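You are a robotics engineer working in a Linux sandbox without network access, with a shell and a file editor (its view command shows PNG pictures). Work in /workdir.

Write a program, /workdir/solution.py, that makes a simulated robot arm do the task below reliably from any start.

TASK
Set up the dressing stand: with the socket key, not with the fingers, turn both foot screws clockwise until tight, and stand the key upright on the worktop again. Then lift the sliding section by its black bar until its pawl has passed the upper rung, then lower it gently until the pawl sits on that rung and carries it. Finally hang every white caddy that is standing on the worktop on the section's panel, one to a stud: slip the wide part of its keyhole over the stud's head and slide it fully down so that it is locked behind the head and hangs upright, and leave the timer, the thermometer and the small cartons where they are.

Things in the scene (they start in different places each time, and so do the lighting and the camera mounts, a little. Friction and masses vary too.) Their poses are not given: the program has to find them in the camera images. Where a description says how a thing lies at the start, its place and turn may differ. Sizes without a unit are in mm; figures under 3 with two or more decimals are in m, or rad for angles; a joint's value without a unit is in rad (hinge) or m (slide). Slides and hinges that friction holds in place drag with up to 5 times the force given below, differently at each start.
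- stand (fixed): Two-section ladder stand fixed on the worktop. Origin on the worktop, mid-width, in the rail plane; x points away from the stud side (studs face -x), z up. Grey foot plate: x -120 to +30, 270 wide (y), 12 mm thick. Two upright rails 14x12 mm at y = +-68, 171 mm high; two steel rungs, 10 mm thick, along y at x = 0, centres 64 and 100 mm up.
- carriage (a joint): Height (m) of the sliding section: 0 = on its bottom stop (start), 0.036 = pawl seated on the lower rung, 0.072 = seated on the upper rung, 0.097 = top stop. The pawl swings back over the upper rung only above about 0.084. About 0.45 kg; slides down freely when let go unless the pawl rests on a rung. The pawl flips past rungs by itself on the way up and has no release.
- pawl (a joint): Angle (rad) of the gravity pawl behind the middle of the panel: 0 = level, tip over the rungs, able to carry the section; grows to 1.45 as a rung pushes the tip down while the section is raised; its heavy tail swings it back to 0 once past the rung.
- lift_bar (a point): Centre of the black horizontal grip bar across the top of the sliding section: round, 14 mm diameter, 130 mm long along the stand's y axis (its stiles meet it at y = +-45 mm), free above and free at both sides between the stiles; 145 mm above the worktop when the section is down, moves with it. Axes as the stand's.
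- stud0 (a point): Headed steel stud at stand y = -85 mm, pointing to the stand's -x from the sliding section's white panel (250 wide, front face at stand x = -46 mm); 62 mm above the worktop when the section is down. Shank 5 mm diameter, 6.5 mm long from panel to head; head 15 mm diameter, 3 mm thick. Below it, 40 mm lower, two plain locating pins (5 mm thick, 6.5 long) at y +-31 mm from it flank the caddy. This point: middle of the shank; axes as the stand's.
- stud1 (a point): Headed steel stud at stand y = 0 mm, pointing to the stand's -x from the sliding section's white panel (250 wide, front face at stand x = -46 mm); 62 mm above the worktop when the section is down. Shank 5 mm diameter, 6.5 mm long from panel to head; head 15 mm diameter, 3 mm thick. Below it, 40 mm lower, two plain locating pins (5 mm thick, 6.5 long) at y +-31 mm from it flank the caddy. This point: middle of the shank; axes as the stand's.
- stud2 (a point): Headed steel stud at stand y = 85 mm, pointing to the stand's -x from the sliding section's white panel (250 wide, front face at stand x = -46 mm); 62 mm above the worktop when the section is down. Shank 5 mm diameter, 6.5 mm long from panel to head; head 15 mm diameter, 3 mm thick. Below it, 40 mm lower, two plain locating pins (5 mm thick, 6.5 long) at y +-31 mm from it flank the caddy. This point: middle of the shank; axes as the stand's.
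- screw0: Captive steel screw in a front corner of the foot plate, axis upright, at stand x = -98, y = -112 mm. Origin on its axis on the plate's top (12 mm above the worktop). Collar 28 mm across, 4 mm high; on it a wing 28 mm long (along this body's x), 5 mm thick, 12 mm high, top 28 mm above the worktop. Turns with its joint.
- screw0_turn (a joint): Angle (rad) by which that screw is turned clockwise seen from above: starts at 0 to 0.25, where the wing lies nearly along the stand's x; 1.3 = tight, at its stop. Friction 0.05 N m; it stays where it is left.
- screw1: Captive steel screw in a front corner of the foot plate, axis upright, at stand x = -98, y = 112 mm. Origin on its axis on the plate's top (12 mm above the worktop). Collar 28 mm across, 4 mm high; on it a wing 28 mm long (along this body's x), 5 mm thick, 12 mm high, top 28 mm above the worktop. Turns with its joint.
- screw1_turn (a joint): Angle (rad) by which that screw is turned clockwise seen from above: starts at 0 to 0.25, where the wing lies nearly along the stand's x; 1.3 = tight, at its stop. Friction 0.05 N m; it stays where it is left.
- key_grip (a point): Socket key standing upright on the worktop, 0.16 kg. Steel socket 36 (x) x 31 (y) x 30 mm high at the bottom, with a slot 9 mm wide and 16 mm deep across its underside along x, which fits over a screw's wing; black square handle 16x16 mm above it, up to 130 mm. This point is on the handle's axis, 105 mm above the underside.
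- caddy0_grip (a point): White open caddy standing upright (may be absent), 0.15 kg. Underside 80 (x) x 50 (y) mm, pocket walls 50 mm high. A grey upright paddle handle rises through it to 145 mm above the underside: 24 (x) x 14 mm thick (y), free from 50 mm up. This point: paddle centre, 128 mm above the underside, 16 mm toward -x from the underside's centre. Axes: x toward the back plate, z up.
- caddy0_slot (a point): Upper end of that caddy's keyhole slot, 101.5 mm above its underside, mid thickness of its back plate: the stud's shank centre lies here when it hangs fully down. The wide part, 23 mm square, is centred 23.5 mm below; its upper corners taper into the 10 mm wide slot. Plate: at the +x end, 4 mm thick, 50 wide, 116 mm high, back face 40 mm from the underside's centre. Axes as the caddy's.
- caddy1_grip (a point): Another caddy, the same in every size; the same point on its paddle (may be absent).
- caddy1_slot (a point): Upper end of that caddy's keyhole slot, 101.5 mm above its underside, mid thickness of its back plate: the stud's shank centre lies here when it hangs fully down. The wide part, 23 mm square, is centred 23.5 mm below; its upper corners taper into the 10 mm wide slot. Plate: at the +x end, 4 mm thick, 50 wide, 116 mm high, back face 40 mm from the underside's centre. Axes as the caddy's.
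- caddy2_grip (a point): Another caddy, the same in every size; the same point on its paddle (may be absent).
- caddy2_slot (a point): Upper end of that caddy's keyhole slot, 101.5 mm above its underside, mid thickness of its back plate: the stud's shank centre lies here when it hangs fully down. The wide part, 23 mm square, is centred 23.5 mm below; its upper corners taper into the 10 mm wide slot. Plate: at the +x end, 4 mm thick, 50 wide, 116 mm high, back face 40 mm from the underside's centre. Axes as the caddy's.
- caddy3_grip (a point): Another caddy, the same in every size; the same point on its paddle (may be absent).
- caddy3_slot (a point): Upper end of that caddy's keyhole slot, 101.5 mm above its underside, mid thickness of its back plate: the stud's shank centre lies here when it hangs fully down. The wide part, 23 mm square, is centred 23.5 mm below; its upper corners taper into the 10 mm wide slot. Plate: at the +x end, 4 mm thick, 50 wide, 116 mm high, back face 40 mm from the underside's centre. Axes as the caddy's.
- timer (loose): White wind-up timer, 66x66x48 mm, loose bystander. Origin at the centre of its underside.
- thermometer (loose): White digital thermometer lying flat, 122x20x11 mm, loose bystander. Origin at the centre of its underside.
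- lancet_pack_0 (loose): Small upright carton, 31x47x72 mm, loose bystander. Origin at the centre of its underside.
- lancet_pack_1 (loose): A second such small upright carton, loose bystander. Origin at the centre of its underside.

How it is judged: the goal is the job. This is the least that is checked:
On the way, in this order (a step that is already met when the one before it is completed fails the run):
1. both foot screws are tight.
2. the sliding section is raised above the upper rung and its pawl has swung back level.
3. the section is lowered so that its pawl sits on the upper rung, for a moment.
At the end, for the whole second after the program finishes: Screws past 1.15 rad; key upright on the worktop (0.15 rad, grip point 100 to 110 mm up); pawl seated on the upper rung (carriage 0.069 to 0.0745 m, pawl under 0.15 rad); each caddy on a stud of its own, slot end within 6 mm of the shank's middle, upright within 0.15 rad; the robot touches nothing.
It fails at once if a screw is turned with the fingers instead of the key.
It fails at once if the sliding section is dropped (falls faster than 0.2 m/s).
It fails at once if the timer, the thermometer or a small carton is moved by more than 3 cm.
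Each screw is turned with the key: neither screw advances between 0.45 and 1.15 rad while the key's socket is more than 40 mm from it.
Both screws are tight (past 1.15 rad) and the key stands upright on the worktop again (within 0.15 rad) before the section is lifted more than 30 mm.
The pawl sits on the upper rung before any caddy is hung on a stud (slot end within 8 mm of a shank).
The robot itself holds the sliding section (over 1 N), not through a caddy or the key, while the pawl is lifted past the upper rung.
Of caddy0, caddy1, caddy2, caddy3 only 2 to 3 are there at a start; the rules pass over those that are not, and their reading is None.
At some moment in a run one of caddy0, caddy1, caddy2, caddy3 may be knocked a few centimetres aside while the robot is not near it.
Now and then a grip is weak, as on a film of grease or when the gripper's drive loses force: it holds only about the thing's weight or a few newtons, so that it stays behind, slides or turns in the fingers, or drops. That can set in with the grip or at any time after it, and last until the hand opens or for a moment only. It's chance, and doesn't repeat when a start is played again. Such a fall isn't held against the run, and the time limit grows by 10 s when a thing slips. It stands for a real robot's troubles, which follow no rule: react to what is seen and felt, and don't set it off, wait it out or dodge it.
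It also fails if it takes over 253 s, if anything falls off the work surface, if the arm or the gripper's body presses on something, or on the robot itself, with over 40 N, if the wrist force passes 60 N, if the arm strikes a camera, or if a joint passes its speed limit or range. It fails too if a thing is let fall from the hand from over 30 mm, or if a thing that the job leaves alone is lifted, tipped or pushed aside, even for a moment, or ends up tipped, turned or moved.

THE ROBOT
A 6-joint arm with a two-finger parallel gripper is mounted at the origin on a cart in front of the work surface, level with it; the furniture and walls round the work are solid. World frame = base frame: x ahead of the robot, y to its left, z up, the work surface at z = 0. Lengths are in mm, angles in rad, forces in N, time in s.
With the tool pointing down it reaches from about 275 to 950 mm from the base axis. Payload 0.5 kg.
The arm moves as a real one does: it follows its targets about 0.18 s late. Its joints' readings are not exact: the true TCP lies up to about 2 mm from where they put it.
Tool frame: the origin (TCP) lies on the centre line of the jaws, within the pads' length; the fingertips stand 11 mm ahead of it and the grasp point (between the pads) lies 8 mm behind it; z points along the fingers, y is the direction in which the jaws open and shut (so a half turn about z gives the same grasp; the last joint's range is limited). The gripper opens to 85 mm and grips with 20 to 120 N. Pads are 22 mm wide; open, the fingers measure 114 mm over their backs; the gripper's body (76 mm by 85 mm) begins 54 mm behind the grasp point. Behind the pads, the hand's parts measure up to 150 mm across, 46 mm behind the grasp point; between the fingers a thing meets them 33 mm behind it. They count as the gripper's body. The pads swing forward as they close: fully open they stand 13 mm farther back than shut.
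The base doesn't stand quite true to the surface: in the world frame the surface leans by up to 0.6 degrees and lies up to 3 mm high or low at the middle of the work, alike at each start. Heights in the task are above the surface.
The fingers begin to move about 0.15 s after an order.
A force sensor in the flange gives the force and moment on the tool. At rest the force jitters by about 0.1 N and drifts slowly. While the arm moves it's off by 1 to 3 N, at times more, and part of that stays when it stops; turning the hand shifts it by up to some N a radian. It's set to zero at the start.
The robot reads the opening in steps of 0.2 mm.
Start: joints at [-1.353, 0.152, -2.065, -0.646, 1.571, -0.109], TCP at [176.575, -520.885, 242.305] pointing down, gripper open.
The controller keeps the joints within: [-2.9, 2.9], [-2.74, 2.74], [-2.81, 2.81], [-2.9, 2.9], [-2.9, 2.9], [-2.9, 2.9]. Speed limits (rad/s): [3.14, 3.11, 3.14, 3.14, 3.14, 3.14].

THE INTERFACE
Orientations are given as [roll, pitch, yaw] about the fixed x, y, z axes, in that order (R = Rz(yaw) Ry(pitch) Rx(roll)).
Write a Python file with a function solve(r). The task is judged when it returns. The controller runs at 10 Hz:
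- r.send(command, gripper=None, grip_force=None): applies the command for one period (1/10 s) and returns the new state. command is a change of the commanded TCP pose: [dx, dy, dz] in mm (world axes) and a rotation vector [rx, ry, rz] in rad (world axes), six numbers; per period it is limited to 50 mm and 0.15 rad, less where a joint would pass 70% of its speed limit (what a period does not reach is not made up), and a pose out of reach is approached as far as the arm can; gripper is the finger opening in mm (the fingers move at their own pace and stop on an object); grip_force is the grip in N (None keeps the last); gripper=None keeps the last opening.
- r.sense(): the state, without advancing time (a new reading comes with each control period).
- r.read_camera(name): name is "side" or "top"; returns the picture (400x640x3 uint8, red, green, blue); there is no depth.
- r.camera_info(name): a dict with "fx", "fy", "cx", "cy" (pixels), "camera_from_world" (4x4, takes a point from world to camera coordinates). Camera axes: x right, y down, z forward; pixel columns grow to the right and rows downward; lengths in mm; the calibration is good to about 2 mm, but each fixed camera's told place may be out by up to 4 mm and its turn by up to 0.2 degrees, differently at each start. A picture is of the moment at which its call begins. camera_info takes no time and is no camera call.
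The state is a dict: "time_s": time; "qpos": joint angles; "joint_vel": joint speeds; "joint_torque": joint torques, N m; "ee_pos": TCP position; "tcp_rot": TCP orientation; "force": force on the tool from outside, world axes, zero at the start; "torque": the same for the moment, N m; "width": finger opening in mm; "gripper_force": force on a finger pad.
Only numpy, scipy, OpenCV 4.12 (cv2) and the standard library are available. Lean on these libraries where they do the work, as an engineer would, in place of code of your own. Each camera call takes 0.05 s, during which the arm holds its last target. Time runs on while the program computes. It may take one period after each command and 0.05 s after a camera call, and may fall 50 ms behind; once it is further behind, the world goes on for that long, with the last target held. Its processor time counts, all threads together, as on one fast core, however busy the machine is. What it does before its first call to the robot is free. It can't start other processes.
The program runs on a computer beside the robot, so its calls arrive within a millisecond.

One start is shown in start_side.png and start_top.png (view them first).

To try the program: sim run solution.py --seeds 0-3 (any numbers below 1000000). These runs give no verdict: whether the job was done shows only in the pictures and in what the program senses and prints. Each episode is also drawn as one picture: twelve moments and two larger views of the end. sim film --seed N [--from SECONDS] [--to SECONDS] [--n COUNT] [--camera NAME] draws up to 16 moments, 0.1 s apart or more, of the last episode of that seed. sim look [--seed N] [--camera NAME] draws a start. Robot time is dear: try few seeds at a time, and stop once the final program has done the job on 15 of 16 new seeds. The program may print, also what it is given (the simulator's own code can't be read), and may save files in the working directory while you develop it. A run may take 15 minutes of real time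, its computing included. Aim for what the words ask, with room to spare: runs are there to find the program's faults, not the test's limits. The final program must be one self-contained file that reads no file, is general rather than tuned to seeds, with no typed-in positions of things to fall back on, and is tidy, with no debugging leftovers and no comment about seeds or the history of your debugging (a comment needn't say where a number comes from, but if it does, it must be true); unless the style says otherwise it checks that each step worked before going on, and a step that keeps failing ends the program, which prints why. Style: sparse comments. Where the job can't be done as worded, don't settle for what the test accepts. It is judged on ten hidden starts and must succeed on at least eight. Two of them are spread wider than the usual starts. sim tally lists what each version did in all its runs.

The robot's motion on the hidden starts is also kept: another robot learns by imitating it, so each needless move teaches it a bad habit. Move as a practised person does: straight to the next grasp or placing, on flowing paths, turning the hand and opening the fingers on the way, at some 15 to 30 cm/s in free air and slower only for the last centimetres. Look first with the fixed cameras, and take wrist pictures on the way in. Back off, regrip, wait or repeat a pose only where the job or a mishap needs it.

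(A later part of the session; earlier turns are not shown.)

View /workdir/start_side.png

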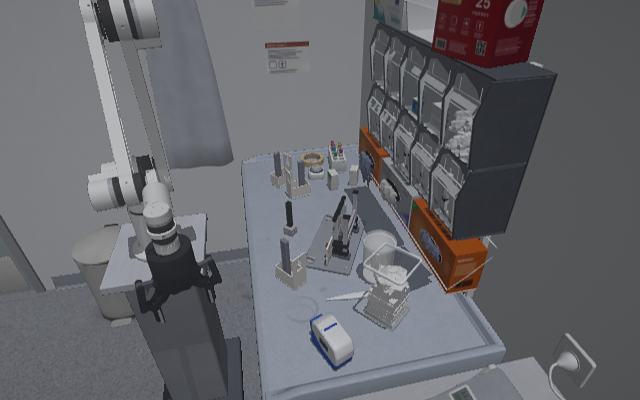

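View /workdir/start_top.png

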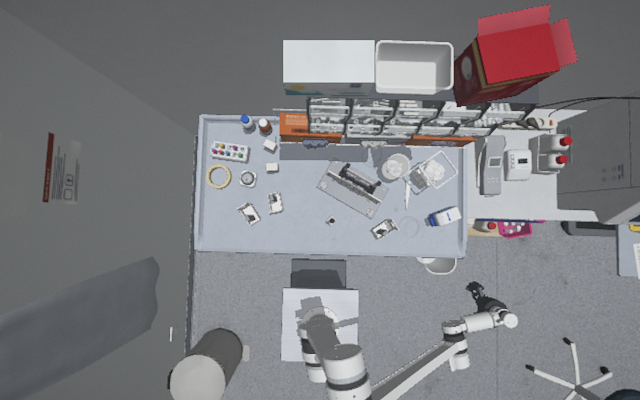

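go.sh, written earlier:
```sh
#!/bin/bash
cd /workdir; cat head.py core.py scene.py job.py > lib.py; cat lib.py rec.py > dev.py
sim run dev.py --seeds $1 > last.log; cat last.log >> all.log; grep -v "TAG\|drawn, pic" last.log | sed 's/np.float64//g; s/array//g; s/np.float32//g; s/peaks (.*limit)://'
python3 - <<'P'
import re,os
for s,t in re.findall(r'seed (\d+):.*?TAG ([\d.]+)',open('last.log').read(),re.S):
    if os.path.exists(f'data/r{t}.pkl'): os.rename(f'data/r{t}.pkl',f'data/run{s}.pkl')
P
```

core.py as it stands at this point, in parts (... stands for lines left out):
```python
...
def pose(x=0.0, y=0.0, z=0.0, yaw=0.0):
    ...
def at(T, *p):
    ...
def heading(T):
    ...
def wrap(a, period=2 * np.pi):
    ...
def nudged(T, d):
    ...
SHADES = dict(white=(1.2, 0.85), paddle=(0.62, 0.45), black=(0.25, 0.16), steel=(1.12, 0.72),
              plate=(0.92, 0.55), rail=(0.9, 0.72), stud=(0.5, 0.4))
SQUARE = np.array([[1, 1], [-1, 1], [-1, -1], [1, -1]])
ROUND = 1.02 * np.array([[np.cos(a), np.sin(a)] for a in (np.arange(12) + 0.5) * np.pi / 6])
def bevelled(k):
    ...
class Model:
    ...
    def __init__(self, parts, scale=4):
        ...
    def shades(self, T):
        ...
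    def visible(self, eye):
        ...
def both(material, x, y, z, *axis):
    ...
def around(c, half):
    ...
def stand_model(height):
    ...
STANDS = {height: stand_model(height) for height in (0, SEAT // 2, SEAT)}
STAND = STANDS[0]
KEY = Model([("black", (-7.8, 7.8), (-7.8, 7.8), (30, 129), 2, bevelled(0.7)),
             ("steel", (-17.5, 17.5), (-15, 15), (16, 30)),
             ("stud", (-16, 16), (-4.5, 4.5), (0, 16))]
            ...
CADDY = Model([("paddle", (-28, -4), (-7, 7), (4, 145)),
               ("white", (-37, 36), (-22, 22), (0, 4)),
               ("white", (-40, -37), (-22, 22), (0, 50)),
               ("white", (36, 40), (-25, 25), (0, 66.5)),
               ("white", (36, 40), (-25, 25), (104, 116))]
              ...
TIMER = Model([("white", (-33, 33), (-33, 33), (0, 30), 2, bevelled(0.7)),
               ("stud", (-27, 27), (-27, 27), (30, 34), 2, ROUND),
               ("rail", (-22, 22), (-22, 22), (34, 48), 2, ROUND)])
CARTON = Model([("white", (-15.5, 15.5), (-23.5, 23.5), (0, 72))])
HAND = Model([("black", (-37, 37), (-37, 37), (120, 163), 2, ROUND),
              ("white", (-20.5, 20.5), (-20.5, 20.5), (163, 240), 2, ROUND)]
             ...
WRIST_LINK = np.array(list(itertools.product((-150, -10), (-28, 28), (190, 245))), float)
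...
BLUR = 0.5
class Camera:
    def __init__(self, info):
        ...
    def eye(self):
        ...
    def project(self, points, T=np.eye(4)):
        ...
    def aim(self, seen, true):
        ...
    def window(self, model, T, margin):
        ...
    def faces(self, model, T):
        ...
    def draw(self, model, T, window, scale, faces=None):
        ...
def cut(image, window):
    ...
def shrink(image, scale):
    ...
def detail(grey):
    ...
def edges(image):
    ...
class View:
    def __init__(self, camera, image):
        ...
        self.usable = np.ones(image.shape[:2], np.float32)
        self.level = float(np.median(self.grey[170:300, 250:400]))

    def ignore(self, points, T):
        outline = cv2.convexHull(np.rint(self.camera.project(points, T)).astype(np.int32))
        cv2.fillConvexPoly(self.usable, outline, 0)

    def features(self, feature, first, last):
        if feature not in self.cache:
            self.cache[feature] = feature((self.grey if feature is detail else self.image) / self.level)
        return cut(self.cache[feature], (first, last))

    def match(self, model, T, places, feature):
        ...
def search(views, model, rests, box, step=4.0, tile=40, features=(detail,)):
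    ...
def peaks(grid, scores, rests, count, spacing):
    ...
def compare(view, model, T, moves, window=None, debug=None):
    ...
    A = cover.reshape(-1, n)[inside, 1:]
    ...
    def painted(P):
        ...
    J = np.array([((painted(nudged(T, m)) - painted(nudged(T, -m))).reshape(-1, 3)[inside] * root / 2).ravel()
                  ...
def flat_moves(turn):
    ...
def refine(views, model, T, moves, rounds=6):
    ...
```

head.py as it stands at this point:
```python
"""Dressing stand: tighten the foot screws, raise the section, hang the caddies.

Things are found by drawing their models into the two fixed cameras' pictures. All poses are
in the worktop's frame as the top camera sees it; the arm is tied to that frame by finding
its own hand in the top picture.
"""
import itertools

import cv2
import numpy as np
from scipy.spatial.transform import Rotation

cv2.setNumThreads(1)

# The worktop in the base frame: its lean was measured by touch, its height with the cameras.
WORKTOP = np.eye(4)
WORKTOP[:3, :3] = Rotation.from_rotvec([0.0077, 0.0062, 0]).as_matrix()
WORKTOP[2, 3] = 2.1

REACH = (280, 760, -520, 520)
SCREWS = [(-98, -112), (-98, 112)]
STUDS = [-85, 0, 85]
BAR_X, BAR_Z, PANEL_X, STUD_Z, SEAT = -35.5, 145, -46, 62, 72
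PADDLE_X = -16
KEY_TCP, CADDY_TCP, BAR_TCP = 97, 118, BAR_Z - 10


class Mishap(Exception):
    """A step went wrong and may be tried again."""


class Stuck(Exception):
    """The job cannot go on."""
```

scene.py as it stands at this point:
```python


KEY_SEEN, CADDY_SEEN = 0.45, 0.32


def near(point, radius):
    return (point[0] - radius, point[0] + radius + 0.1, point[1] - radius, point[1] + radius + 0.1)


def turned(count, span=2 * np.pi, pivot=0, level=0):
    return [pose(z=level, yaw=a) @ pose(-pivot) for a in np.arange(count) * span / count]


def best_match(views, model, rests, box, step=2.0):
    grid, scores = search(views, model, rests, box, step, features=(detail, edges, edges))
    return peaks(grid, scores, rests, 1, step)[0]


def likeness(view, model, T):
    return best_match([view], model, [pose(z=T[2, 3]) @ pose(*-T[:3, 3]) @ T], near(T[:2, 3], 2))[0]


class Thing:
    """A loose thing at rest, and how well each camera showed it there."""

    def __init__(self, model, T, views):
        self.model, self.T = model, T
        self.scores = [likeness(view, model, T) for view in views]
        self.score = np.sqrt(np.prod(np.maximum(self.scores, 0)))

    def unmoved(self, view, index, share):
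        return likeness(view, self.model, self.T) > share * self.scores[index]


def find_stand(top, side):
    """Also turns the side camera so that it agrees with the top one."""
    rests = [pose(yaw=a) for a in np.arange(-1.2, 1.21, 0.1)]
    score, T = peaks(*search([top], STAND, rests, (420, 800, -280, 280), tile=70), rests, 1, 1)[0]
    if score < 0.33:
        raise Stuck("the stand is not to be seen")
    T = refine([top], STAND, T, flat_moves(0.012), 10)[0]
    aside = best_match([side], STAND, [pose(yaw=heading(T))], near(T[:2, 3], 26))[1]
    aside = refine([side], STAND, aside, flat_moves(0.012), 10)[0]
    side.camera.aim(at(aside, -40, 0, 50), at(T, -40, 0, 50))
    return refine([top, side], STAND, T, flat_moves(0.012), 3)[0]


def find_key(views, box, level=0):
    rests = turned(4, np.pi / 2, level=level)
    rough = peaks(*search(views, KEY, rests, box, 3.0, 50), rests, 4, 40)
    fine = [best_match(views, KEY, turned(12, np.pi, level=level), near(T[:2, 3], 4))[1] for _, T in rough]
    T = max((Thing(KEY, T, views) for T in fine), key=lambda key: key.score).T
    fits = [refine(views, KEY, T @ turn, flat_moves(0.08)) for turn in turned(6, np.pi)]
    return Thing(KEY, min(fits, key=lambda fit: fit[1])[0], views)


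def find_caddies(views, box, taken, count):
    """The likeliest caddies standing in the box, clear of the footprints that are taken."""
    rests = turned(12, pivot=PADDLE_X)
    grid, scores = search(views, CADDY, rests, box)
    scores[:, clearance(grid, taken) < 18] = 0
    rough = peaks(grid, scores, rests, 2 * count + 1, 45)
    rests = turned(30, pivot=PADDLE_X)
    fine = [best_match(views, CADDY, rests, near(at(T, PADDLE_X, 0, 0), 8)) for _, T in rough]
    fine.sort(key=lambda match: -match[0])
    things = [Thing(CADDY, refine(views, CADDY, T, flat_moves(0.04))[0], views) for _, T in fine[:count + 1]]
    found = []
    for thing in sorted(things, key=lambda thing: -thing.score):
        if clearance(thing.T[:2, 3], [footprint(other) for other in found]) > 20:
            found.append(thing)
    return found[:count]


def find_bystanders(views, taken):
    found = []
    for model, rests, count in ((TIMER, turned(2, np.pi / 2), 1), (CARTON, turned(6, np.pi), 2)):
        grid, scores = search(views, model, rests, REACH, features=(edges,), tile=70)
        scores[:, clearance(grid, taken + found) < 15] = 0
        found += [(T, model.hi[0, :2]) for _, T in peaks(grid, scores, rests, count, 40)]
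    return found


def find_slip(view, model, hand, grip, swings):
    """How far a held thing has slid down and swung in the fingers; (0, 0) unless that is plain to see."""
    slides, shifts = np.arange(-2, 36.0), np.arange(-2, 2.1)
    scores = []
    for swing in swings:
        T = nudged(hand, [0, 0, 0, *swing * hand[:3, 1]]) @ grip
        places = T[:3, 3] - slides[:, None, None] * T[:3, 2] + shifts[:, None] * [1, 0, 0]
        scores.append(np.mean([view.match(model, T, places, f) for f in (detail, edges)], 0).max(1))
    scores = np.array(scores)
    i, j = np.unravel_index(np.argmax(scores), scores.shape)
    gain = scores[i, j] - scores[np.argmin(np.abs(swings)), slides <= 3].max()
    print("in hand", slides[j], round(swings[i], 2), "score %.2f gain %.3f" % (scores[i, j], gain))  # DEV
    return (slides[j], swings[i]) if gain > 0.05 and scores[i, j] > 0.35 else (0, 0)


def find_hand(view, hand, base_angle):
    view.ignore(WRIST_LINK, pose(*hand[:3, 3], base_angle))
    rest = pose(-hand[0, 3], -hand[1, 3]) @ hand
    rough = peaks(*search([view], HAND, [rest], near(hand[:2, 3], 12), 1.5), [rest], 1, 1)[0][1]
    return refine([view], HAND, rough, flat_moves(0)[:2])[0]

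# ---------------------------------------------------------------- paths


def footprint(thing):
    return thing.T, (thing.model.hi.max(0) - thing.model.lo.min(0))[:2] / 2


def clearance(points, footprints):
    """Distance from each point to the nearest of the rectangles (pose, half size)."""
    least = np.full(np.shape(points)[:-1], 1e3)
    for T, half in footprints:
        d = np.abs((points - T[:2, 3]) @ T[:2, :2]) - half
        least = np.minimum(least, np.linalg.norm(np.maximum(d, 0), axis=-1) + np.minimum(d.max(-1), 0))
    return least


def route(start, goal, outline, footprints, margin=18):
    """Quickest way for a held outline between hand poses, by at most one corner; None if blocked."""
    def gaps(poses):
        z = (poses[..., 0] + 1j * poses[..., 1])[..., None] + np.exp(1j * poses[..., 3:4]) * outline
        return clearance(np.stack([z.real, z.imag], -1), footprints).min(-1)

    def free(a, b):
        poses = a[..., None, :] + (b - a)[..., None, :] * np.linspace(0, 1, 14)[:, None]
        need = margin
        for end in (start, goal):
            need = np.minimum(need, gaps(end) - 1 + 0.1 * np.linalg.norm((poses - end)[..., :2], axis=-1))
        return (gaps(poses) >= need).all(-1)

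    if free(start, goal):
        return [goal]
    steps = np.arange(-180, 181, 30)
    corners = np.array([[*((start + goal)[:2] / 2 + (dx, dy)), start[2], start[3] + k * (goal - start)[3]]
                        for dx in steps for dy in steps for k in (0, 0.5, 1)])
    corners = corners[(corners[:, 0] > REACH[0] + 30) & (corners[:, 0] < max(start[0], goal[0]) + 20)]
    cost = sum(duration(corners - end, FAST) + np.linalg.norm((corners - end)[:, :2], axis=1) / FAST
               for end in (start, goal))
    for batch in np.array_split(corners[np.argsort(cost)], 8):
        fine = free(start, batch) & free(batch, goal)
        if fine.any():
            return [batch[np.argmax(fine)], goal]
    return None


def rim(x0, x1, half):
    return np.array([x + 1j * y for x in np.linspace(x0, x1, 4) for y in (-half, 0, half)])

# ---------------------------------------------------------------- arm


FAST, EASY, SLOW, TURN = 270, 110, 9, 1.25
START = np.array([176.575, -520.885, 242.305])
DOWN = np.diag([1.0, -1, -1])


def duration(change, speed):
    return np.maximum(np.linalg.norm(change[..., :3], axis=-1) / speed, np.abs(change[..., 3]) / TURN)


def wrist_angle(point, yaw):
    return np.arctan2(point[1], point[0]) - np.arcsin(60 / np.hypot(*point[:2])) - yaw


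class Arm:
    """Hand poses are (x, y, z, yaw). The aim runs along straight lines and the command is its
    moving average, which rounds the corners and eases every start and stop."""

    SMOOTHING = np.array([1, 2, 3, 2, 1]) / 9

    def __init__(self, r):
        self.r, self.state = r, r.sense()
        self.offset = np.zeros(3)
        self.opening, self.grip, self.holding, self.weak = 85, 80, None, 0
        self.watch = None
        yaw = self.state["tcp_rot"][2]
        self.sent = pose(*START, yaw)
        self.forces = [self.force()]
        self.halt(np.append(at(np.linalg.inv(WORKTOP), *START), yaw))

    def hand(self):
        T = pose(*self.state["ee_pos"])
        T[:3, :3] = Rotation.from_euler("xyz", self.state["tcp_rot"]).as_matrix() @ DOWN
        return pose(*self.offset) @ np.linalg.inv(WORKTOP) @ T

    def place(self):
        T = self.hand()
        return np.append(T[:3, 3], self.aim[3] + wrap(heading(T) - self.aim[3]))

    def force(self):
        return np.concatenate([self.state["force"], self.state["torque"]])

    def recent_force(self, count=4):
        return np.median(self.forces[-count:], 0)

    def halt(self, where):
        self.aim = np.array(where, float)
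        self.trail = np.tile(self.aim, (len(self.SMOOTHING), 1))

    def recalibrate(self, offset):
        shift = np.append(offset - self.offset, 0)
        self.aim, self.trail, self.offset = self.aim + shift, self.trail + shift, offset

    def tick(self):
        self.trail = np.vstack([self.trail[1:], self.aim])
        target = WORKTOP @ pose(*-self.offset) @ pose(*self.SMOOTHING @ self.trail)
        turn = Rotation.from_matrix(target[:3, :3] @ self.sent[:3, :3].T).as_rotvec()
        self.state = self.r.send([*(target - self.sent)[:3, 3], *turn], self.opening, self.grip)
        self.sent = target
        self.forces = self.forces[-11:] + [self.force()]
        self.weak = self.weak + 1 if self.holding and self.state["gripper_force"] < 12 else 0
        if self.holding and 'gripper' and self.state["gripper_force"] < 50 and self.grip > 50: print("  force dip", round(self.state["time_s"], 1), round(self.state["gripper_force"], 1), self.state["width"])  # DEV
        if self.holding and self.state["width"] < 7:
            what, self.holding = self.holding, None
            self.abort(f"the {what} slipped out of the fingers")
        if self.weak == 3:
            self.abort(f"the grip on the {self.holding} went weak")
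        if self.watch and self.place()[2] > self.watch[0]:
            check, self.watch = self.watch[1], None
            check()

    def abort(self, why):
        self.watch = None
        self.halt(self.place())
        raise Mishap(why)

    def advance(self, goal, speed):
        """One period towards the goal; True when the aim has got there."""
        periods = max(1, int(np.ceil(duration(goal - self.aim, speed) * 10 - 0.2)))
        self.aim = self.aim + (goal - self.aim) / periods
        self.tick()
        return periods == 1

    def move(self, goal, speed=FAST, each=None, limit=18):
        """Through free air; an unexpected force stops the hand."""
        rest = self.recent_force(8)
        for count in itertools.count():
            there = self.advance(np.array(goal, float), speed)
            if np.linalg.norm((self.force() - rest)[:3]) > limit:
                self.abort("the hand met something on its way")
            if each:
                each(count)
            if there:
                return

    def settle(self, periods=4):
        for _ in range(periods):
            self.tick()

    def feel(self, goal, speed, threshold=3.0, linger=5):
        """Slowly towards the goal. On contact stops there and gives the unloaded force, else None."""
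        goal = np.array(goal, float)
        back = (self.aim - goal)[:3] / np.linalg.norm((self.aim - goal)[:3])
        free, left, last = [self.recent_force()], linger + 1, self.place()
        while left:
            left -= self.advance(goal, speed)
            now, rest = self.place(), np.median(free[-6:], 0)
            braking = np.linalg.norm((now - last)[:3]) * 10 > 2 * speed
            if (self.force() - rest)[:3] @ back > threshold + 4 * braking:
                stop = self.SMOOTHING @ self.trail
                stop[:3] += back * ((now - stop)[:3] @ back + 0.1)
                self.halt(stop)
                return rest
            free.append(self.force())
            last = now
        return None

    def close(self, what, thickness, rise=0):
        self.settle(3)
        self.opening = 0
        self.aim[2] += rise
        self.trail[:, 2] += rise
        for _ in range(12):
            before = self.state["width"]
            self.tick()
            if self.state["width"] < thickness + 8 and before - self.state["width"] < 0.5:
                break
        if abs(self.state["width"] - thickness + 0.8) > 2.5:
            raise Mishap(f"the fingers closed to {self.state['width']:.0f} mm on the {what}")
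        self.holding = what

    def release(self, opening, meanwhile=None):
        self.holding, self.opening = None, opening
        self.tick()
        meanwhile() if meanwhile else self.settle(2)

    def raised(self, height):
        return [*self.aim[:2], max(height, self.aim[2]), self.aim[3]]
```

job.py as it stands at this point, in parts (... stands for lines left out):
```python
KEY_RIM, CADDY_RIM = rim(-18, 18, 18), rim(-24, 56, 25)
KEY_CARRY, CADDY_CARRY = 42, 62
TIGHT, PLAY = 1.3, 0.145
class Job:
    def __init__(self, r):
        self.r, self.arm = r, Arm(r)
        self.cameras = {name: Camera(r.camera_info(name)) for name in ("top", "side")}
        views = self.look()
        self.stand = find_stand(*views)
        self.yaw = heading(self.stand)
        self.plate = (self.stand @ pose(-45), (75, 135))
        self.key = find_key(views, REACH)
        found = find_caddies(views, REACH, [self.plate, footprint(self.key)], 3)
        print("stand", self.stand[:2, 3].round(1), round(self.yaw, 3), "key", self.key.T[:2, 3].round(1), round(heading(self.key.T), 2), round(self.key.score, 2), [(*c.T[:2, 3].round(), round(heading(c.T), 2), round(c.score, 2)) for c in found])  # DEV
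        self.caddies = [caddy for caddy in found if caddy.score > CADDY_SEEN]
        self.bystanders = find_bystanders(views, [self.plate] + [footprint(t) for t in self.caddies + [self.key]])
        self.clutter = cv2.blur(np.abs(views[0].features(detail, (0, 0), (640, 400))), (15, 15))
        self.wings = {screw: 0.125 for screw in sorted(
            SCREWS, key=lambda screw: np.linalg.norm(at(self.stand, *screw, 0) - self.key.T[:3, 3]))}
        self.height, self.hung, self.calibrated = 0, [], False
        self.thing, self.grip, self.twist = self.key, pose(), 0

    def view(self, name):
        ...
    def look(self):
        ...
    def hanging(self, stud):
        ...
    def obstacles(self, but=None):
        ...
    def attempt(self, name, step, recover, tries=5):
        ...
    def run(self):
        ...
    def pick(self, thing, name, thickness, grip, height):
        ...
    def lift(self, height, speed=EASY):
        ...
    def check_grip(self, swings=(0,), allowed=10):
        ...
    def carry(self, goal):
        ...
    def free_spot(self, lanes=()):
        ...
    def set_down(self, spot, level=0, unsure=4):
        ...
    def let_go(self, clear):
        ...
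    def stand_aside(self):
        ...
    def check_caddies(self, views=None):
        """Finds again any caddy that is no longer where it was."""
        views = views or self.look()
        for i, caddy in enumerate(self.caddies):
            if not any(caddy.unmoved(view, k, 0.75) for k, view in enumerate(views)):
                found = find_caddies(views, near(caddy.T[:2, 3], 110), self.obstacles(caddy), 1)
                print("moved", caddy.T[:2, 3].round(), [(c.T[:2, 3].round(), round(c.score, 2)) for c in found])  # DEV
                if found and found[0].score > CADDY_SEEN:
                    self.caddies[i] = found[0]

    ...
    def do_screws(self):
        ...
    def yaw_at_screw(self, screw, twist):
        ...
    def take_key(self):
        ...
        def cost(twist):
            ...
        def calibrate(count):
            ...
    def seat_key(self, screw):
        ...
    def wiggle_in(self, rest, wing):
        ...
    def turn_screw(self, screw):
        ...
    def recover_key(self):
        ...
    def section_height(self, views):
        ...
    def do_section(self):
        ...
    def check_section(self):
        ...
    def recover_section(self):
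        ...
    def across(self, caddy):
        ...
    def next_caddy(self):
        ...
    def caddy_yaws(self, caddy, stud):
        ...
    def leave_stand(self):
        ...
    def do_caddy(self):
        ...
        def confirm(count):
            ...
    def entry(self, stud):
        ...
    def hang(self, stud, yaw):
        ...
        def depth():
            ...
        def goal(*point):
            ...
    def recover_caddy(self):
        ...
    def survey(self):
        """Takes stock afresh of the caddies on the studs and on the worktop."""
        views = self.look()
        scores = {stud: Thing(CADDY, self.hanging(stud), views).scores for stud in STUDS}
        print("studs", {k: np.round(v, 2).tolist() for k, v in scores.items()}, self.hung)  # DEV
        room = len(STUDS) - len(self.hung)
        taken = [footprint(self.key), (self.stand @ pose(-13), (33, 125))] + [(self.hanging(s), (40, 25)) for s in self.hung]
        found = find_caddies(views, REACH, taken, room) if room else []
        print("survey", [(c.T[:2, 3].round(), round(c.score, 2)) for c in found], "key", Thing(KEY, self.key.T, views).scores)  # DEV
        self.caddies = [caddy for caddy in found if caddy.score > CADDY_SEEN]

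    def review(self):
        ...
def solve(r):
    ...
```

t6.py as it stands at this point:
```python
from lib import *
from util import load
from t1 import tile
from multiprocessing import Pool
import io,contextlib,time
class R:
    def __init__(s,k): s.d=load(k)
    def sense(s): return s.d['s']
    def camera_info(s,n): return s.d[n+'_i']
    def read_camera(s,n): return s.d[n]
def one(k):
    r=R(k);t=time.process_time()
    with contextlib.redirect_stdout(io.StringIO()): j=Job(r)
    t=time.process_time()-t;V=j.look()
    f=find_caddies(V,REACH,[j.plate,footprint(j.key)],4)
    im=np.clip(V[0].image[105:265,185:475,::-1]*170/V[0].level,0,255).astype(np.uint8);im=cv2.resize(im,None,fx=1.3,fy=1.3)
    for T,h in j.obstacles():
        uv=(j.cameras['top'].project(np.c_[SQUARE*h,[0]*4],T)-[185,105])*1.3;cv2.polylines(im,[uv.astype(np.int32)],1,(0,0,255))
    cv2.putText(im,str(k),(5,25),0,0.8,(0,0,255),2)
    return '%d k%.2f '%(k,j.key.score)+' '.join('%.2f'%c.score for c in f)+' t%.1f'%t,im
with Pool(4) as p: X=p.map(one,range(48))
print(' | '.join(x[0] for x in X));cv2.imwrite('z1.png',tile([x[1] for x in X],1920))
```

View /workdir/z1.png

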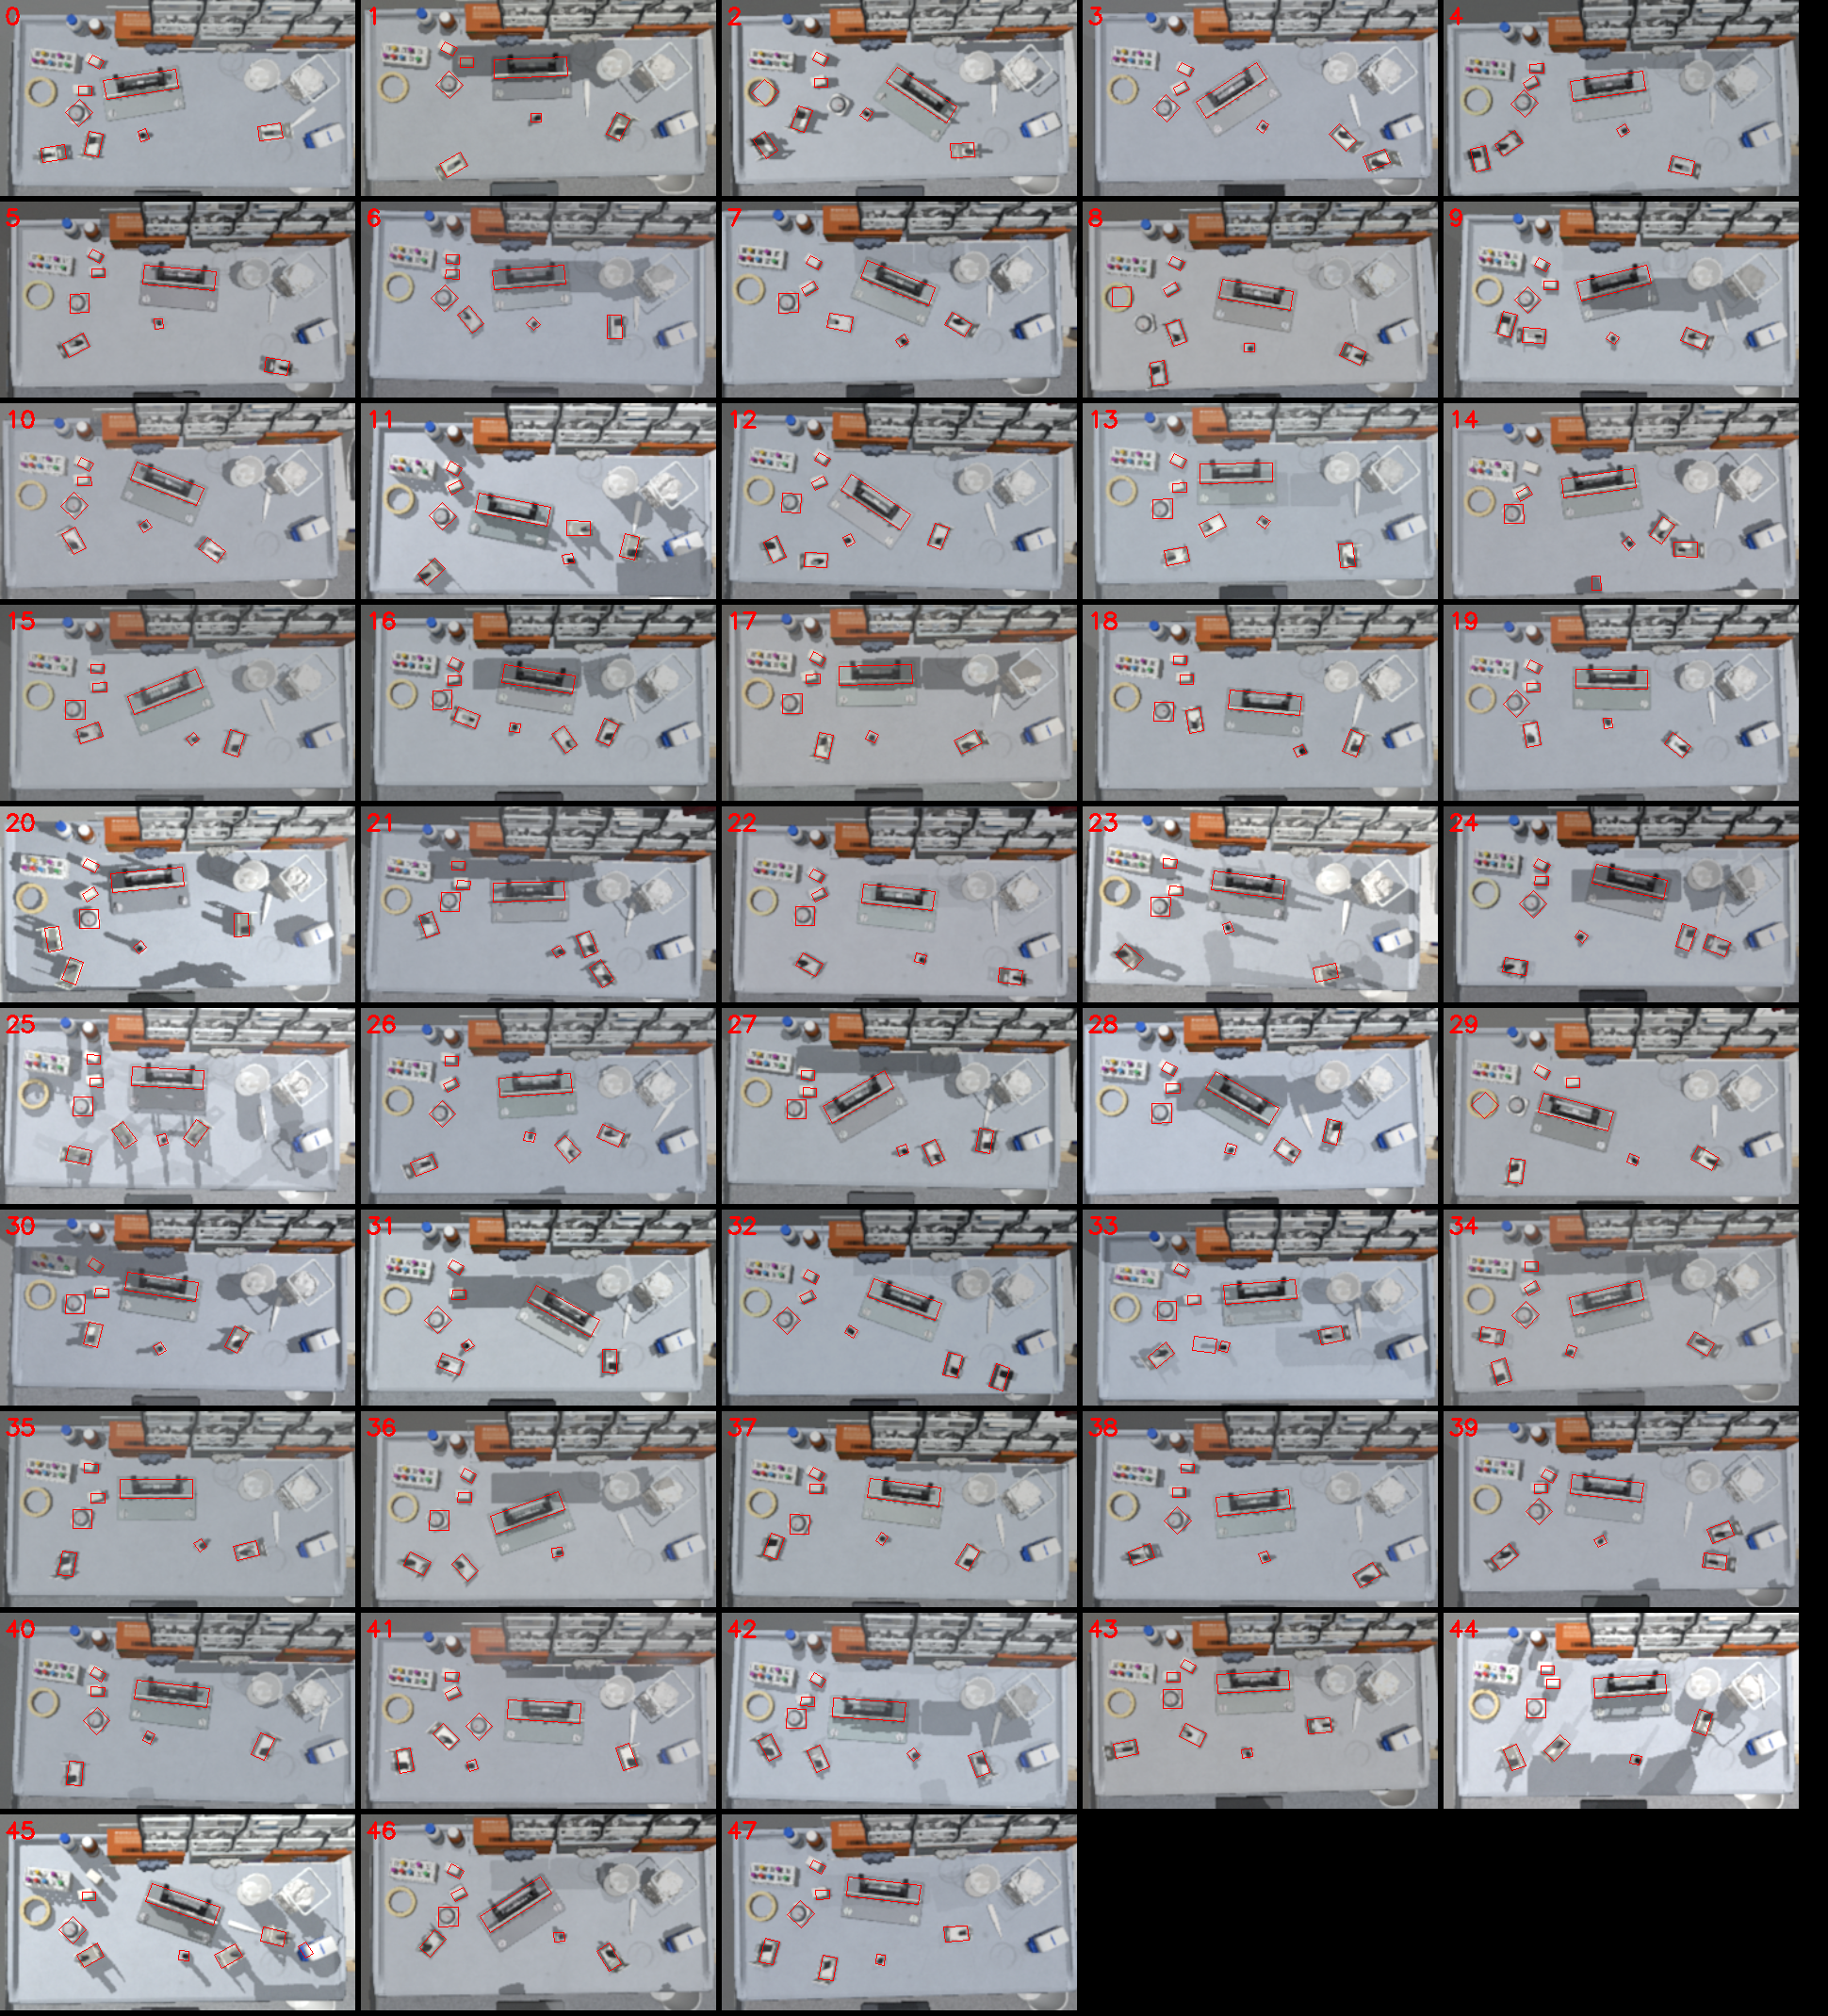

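```bash
cd /workdir; python3 - <<'E'
s=open('core.py').read()
s=s.replace('''    def features(self''','''    def without(self, thing):
        """This view with the thing's own marks rubbed out, so that they support nothing else."""
        window = self.camera.window(thing.model, thing.T, 3)
        covered = cv2.dilate(self.camera.draw(thing.model, thing.T, window, 1), np.ones((5, 5))) > 0
        other = copy.copy(self)
        other.cache = {f: self.features(f, (0, 0), (640, 400)).copy() for f in (detail, edges)}
        for marks in other.cache.values():
            cut(marks, window)[covered] = 0
        return other

    def features(self''')
open('core.py','w').write(s)
s=open('head.py').read().replace('import itertools','import copy\nimport itertools');open('head.py','w').write(s)
s=open('scene.py').read()
a=s.index('    for model, rests, count in ((TIMER');b=s.index('def find_slip')
s=s[:a]+'''    for model, rests in ((TIMER, turned(2, np.pi / 2)), (CARTON, turned(6, np.pi))):
        grid, scores = search(views, model, rests, REACH, features=(edges,), tile=70)
        scores[:, clearance(grid, taken + found) < 15] = 0
        likely = peaks(grid, scores, rests, 2 if model is TIMER else 3, 40)
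        found += [(T, model.hi[0, :2]) for score, T in likely if score > 0.7 * likely[0][0]]
    return found


'''+s[b:]
s=s.replace('def find_caddies(views, box, taken, count):','def find_caddies(views, box, key, taken, count):').replace('''    rests = turned(12, pivot=PADDLE_X)
''','''    views, rests = [view.without(key) for view in views], turned(12, pivot=PADDLE_X)
''').replace('clearance(grid, taken) < 18','clearance(grid, taken + [footprint(key)]) < 18').replace('0.45, 0.32','0.45, 0.3')
open('scene.py','w').write(s)
s=open('job.py').read()
s=s.replace("REACH, [self.plate, footprint(self.key)], 3)","REACH, self.key, [self.plate], 3)").replace("110), self.obstacles","110), self.key, self.obstacles").replace("REACH, taken, room)","REACH, self.key, taken, room)").replace("taken = [footprint(self.key), (self","taken = [(self")
open('job.py','w').write(s)
E
cat head.py core.py scene.py job.py > lib.py; sed -i 's/REACH,\[j.plate,footprint(j.key)\],4/REACH,j.key,[j.plate],4/; s/+. t%.1f.%t/+" b%d"%len(j.bystanders)/' t6.py; OPENBLAS_NUM_THREADS=1 python3 t6.py; ./go.sh 0-2
```

```text
0 k0.65 0.74 0.64 0.59 0.21 b2 | 1 k0.73 0.73 0.68 0.22 0.18 b3 | 2 k0.64 0.57 0.56 0.55 0.27 b5 | 3 k0.79 0.77 0.75 0.22 0.18 b5 | 4 k0.81 0.79 0.66 0.56 0.22 b5 | 5 k0.75 0.75 0.71 0.21 0.17 b3 | 6 k0.76 0.74 0.68 0.19 0.16 b5 | 7 k0.84 0.75 0.71 0.24 0.24 b4 | 8 k0.83 0.75 0.69 0.64 0.21 b4 | 9 k0.73 0.69 0.58 0.52 0.16 b5 | 10 k0.77 0.75 0.69 0.16 0.15 b3 | 11 k0.73 0.72 0.56 0.52 0.28 b5 | 12 k0.88 0.74 0.66 0.66 0.19 b4 | 13 k0.73 0.73 0.66 0.65 0.21 b4 | 14 k0.69 0.62 0.52 0.18 0.15 b5 | 15 k0.69 0.71 0.69 0.13 0.13 b4 | 16 k0.65 0.70 0.69 0.61 0.20 b4 | 17 k0.77 0.75 0.67 0.25 0.17 b4 | 18 k0.80 0.69 0.58 0.22 b4 | 19 k0.77 0.74 0.72 0.20 0.15 b4 | 20 k0.70 0.57 0.47 0.43 0.21 b5 | 21 k0.64 0.67 0.66 0.61 0.19 b4 | 22 k0.81 0.74 0.71 0.25 0.20 b5 | 23 k0.67 0.59 0.47 0.21 0.00 b5 | 24 k0.81 0.63 0.61 0.59 0.16 b5 | 25 k0.55 0.55 0.43 0.37 0.23 b3 | 26 k0.56 0.70 0.68 0.61 0.17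 b4 | 27 k0.57 0.67 0.64 0.12 0.11 b5 | 28 k0.69 0.68 0.63 0.18 0.12 b5 | 29 k0.79 0.79 0.76 0.19 0.18 b4 | 30 k0.69 0.63 0.50 0.21 0.11 b3 | 31 k0.77 0.66 0.64 0.17 0.15 b5 | 32 k0.83 0.73 0.69 0.18 0.10 b2 | 33 k0.79 0.67 0.64 0.15 0.13 b5 | 34 k0.84 0.76 0.74 0.73 0.11 b4 | 35 k0.72 0.67 0.62 0.13 b5 | 36 k0.73 0.69 0.58 0.18 0.11 b4 | 37 k0.79 0.80 0.71 0.15 0.14 b3 | 38 k0.75 0.76 0.66 0.26 b4 | 39 k0.77 0.75 0.72 0.64 0.20 b4 | 40 k0.67 0.78 0.69 0.26 0.25 b3 | 41 k0.87 0.77 0.73 0.71 0.21 b3 | 42 k0.75 0.70 0.60 0.59 0.23 b5 | 43 k0.73 0.68 0.67 0.65 0.19 b4 | 44 k0.70 0.59 0.51 0.50 0.19 b4 | 45 k0.68 0.62 0.52 0.52 0.21 b5 | 46 k0.67 0.71 0.71 0.18 b5 | 47 k0.81 0.72 0.71 0.67 0.13 b3
seed 0: ran (96.69 s, 3.99 s of it while the program computed)
   {'wrist_N': 24.28, 'joint_speed': 0.53}
  printed:
    stand [657. 107.] 0.164 key [469.2  95. ] -2.77 0.65 [((482.0), (-337.0), (-1.43), (0.74)), ((438.0), (264.0), (2.95), (0.63)), ((405.0), (400.0), (-1.42), (0.59))]
    hand [[4.1, 1.0], [3.7, 1.1], [3.6, 1.1]]
    tightening the screws: the fingers closed to 18 mm on the key
       at 6.175
    key found [(([470.,  94.,   0.]), (0.68)), (([469.,  91.,  14.]), (0.53))]
    in hand 0.0 0 score 0.48 gain 0.000
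    in hand -1.0 0 score 0.46 gain 0.000
    blocked at 28.6
    in hand 0.0 0 score 0.56 gain 0.000
    blocked at 28.4
    tightening the screws: the key would not go over the wing
       at 29.55
    down [452. 149.] 0.6 True
    key found [(([454., 150.,   0.]), (0.72)), (([454., 149.,  14.]), (0.6))]
    in hand 0.0 0 score 0.50 gain 0.000
    in hand 0.0 0 score 0.56 gain 0.000
    wing 0.28 (-98, 112)
    stop at 1.551 torque 0.66 drag 0.1
    in hand 0.0 0 score 0.45 gain 0.000
    in hand 0.0 0 score 0.56 gain 0.000
    wing 0.19 (-98, -112)
    stop at 1.551 torque 0.64 drag 0.197
    moved [ 482. -337.] [(([ 414., -327.]), (0.75))]
    in hand 4.0 0 score 0.48 gain 0.000
    down [415.   6.] 0.5 True
    top 91.2
    section at 71.8
    section [0.39 0.5  0.81]
    side 0.98 0.62
    in hand 0.0 0 score 0.52 gain 0.000
    in hand 0.0 -0.0 score 0.42 gain 0.000
    panel at [-1.1 -0.4 -0.6] True
    slot end at [ -1.5  -0.1 -25.6] True
    side 1.14 0.53
    in hand 4.0 0 score 0.26 gain 0.002
    detour [[451.8, 261.6, 180.0, -0.6], [501.1, 167.3, 179.5, 0.2]]
    in hand 0.0 -0.0 score 0.38 gain 0.000
    panel at [ 0.3  0.  -0.7] True
    slot end at [  0.5  -0.2 -25. ] True
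    side 0.91 0.73
    in hand 3.0 0 score 0.34 gain 0.000
    in hand 4.0 -0.0 score 0.35 gain 0.003
    panel at [ 3.5  0.1 -0.5] True
    slot end at [  3.5   0.1 -24.3] True
    studs {-85: [0.32, 0.35], 0: [0.31, 0.2], 85: [0.41, 0.12]} [0, 85, -85]
    survey [] key [0.026803383603692055, 0.8441846966743469]
seed 1: ran (61.96 s, 4.91 s of it while the program computed)
   {'wrist_N': 24.37, 'joint_speed': 0.39}
  printed:
    stand [678.9 -17.8] 0.017 key [494.9 -32.1] 1.61 0.73 [((341.0), (251.0), (2.08), (0.73)), ((459.0), (-312.0), (-0.47), (0.68)), ((707.0), (435.0), (-1.65), (0.22))]
    hand [[-1.1, 4.0], [-1.4, 4.0], [-1.4, 4.3]]
    in hand 4.0 0 score 0.55 gain 0.001
    in hand 0.0 0 score 0.50 gain 0.000
    wing 0.01 (-98, -112)
    stop at 1.451 torque 0.59 drag 0.062
    in hand 0.0 0 score 0.43 gain 0.000
    in hand 0.0 0 score 0.58 gain 0.000
    wing 0.28 (-98, 112)
    stop at 1.476 torque 0.58 drag 0.203
    in hand 0.0 0 score 0.50 gain 0.000
    down [525. 190.] 0.4 True
    top 92.1
    section at 72.0
    section [0.44 0.57 0.84]
    side 0.95 0.72
      force dip 33.3 42.1 13.578
      force dip 33.4 9.1 13.95
      force dip 33.5 8.6 13.95
      force dip 33.6 7.8 13.95
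    hanging a caddy: the grip on the caddy went weak
       at 33.6083
      force dip 33.7 5.9 13.95
      force dip 33.8 8.0 13.95
      force dip 33.9 9.6 13.764
      force dip 34.0 11.3 13.764
      force dip 34.1 11.6 13.95
      force dip 34.2 8.8 13.95
      force dip 34.3 8.7 13.95
      force dip 34.4 8.7 13.95
      force dip 34.5 8.7 13.95
      force dip 34.6 8.7 13.95
      force dip 34.7 8.7 13.95
      force dip 34.8 8.7 13.95
    down [349. 237.] -8.1 False
    studs {-85: [0.14, 0.13], 0: [0.13, 0.06], 85: [0.11, 0.01]} []
    survey [(([ 422., -254.]), (0.72)), (([340., 251.]), (0.71)), (([453., 328.]), (0.21))] key [0.7210306525230408, 0.7826030254364014]
    side 0.91 0.78
      force dip 42.6 23.6 13.764
      force dip 42.7 23.0 13.764
      force dip 42.8 22.7 13.764
    in hand 4.0 0 score 0.44 gain 0.001
    in hand 4.0 0.05 score 0.39 gain 0.043
    panel at [ 1.8  0.1 -0.7] True
    slot end at [  1.    0.4 -19.8] True
    side 0.99 0.67
    in hand 1.0 0 score 0.38 gain 0.000
    detour [[440.8, 120.7, 180.0, 1.0], [533.4, 64.7, 179.5, 0.0]]
    in hand 0.0 -0.0 score 0.35 gain 0.000
    panel at [ 1.7 -0.3 -0.8] True
    slot end at [  1.7  -0.5 -24.3] True
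    studs {-85: [0.44, 0.36], 0: [0.13, 0.01], 85: [0.43, 0.38]} [-85, 85]
    survey [(([277., 220.]), (0.17))] key [0.6746284365653992, 0.7820978760719299]
seed 2: ran (58.59 s, 4.94 s of it while the program computed)
   {'wrist_N': 26.77, 'joint_speed': 0.48}
  printed:
    stand [ 597.8 -120.5] -0.627 key [526.3  80.2] 2.49 0.65 [((515.0), (306.0), (2.78), (0.56)), ((391.0), (-248.0), (1.58), (0.56)), ((429.0), (433.0), (-2.53), (0.55))]
    hand [[3.4, 0.3], [3.4, 0.9], [3.6, 1.1]]
    in hand 0.0 0 score 0.50 gain 0.000
    in hand 0.0 0 score 0.48 gain 0.000
    blocked at 27.8
    in after 0.4
    seated [-0.9 -0.7] 20.4
    wing 0.01 (-98, 112)
    stop at 1.441 torque 0.56 drag 0.224
    in hand 0.0 0 score 0.41 gain 0.000
    in hand -2.0 0 score 0.48 gain 0.000
    wing 0.05 (-98, -112)
    stop at 1.476 torque 0.73 drag 0.262
    in hand 0.0 0 score 0.51 gain 0.000
    down [356. -20.] 0.2 True
    top 91.5
    section at 71.9
    section [0.47 0.56 0.82]
    side 1.02 0.53
    in hand 0.0 0 score 0.48 gain 0.000
    detour [[445.7, 162.1, 180.0, 1.1], [481.2, -36.1, 179.5, 2.5]]
    in hand 0.0 -0.0 score 0.39 gain 0.000
    panel at [-2.2 -0.  -0.3] True
    slot end at [ -2.   -0.1 -25.1] True
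    side 0.96 0.63
    in hand 0.0 0 score 0.32 gain 0.000
    in hand 1.0 -0.0 score 0.50 gain 0.000
    panel at [-2.8 -0.  -0.8] True
    slot end at [ -2.7  -0.1 -24.4] True
    moved [429. 433.] [(([402., 465.]), (0.16))]
    side -0.04 0.57
    hanging a caddy: the caddy is no longer in its place
       at 53.775
    studs {-85: [0.35, 0.47], 0: [0.29, 0.18], 85: [0.21, 0.02]} [0, -85]
    survey [(([338.,  68.]), (0.26))] key [0.628803551197052, 0.7592270970344543]
    Stopped: a caddy has fallen over
3 run
```

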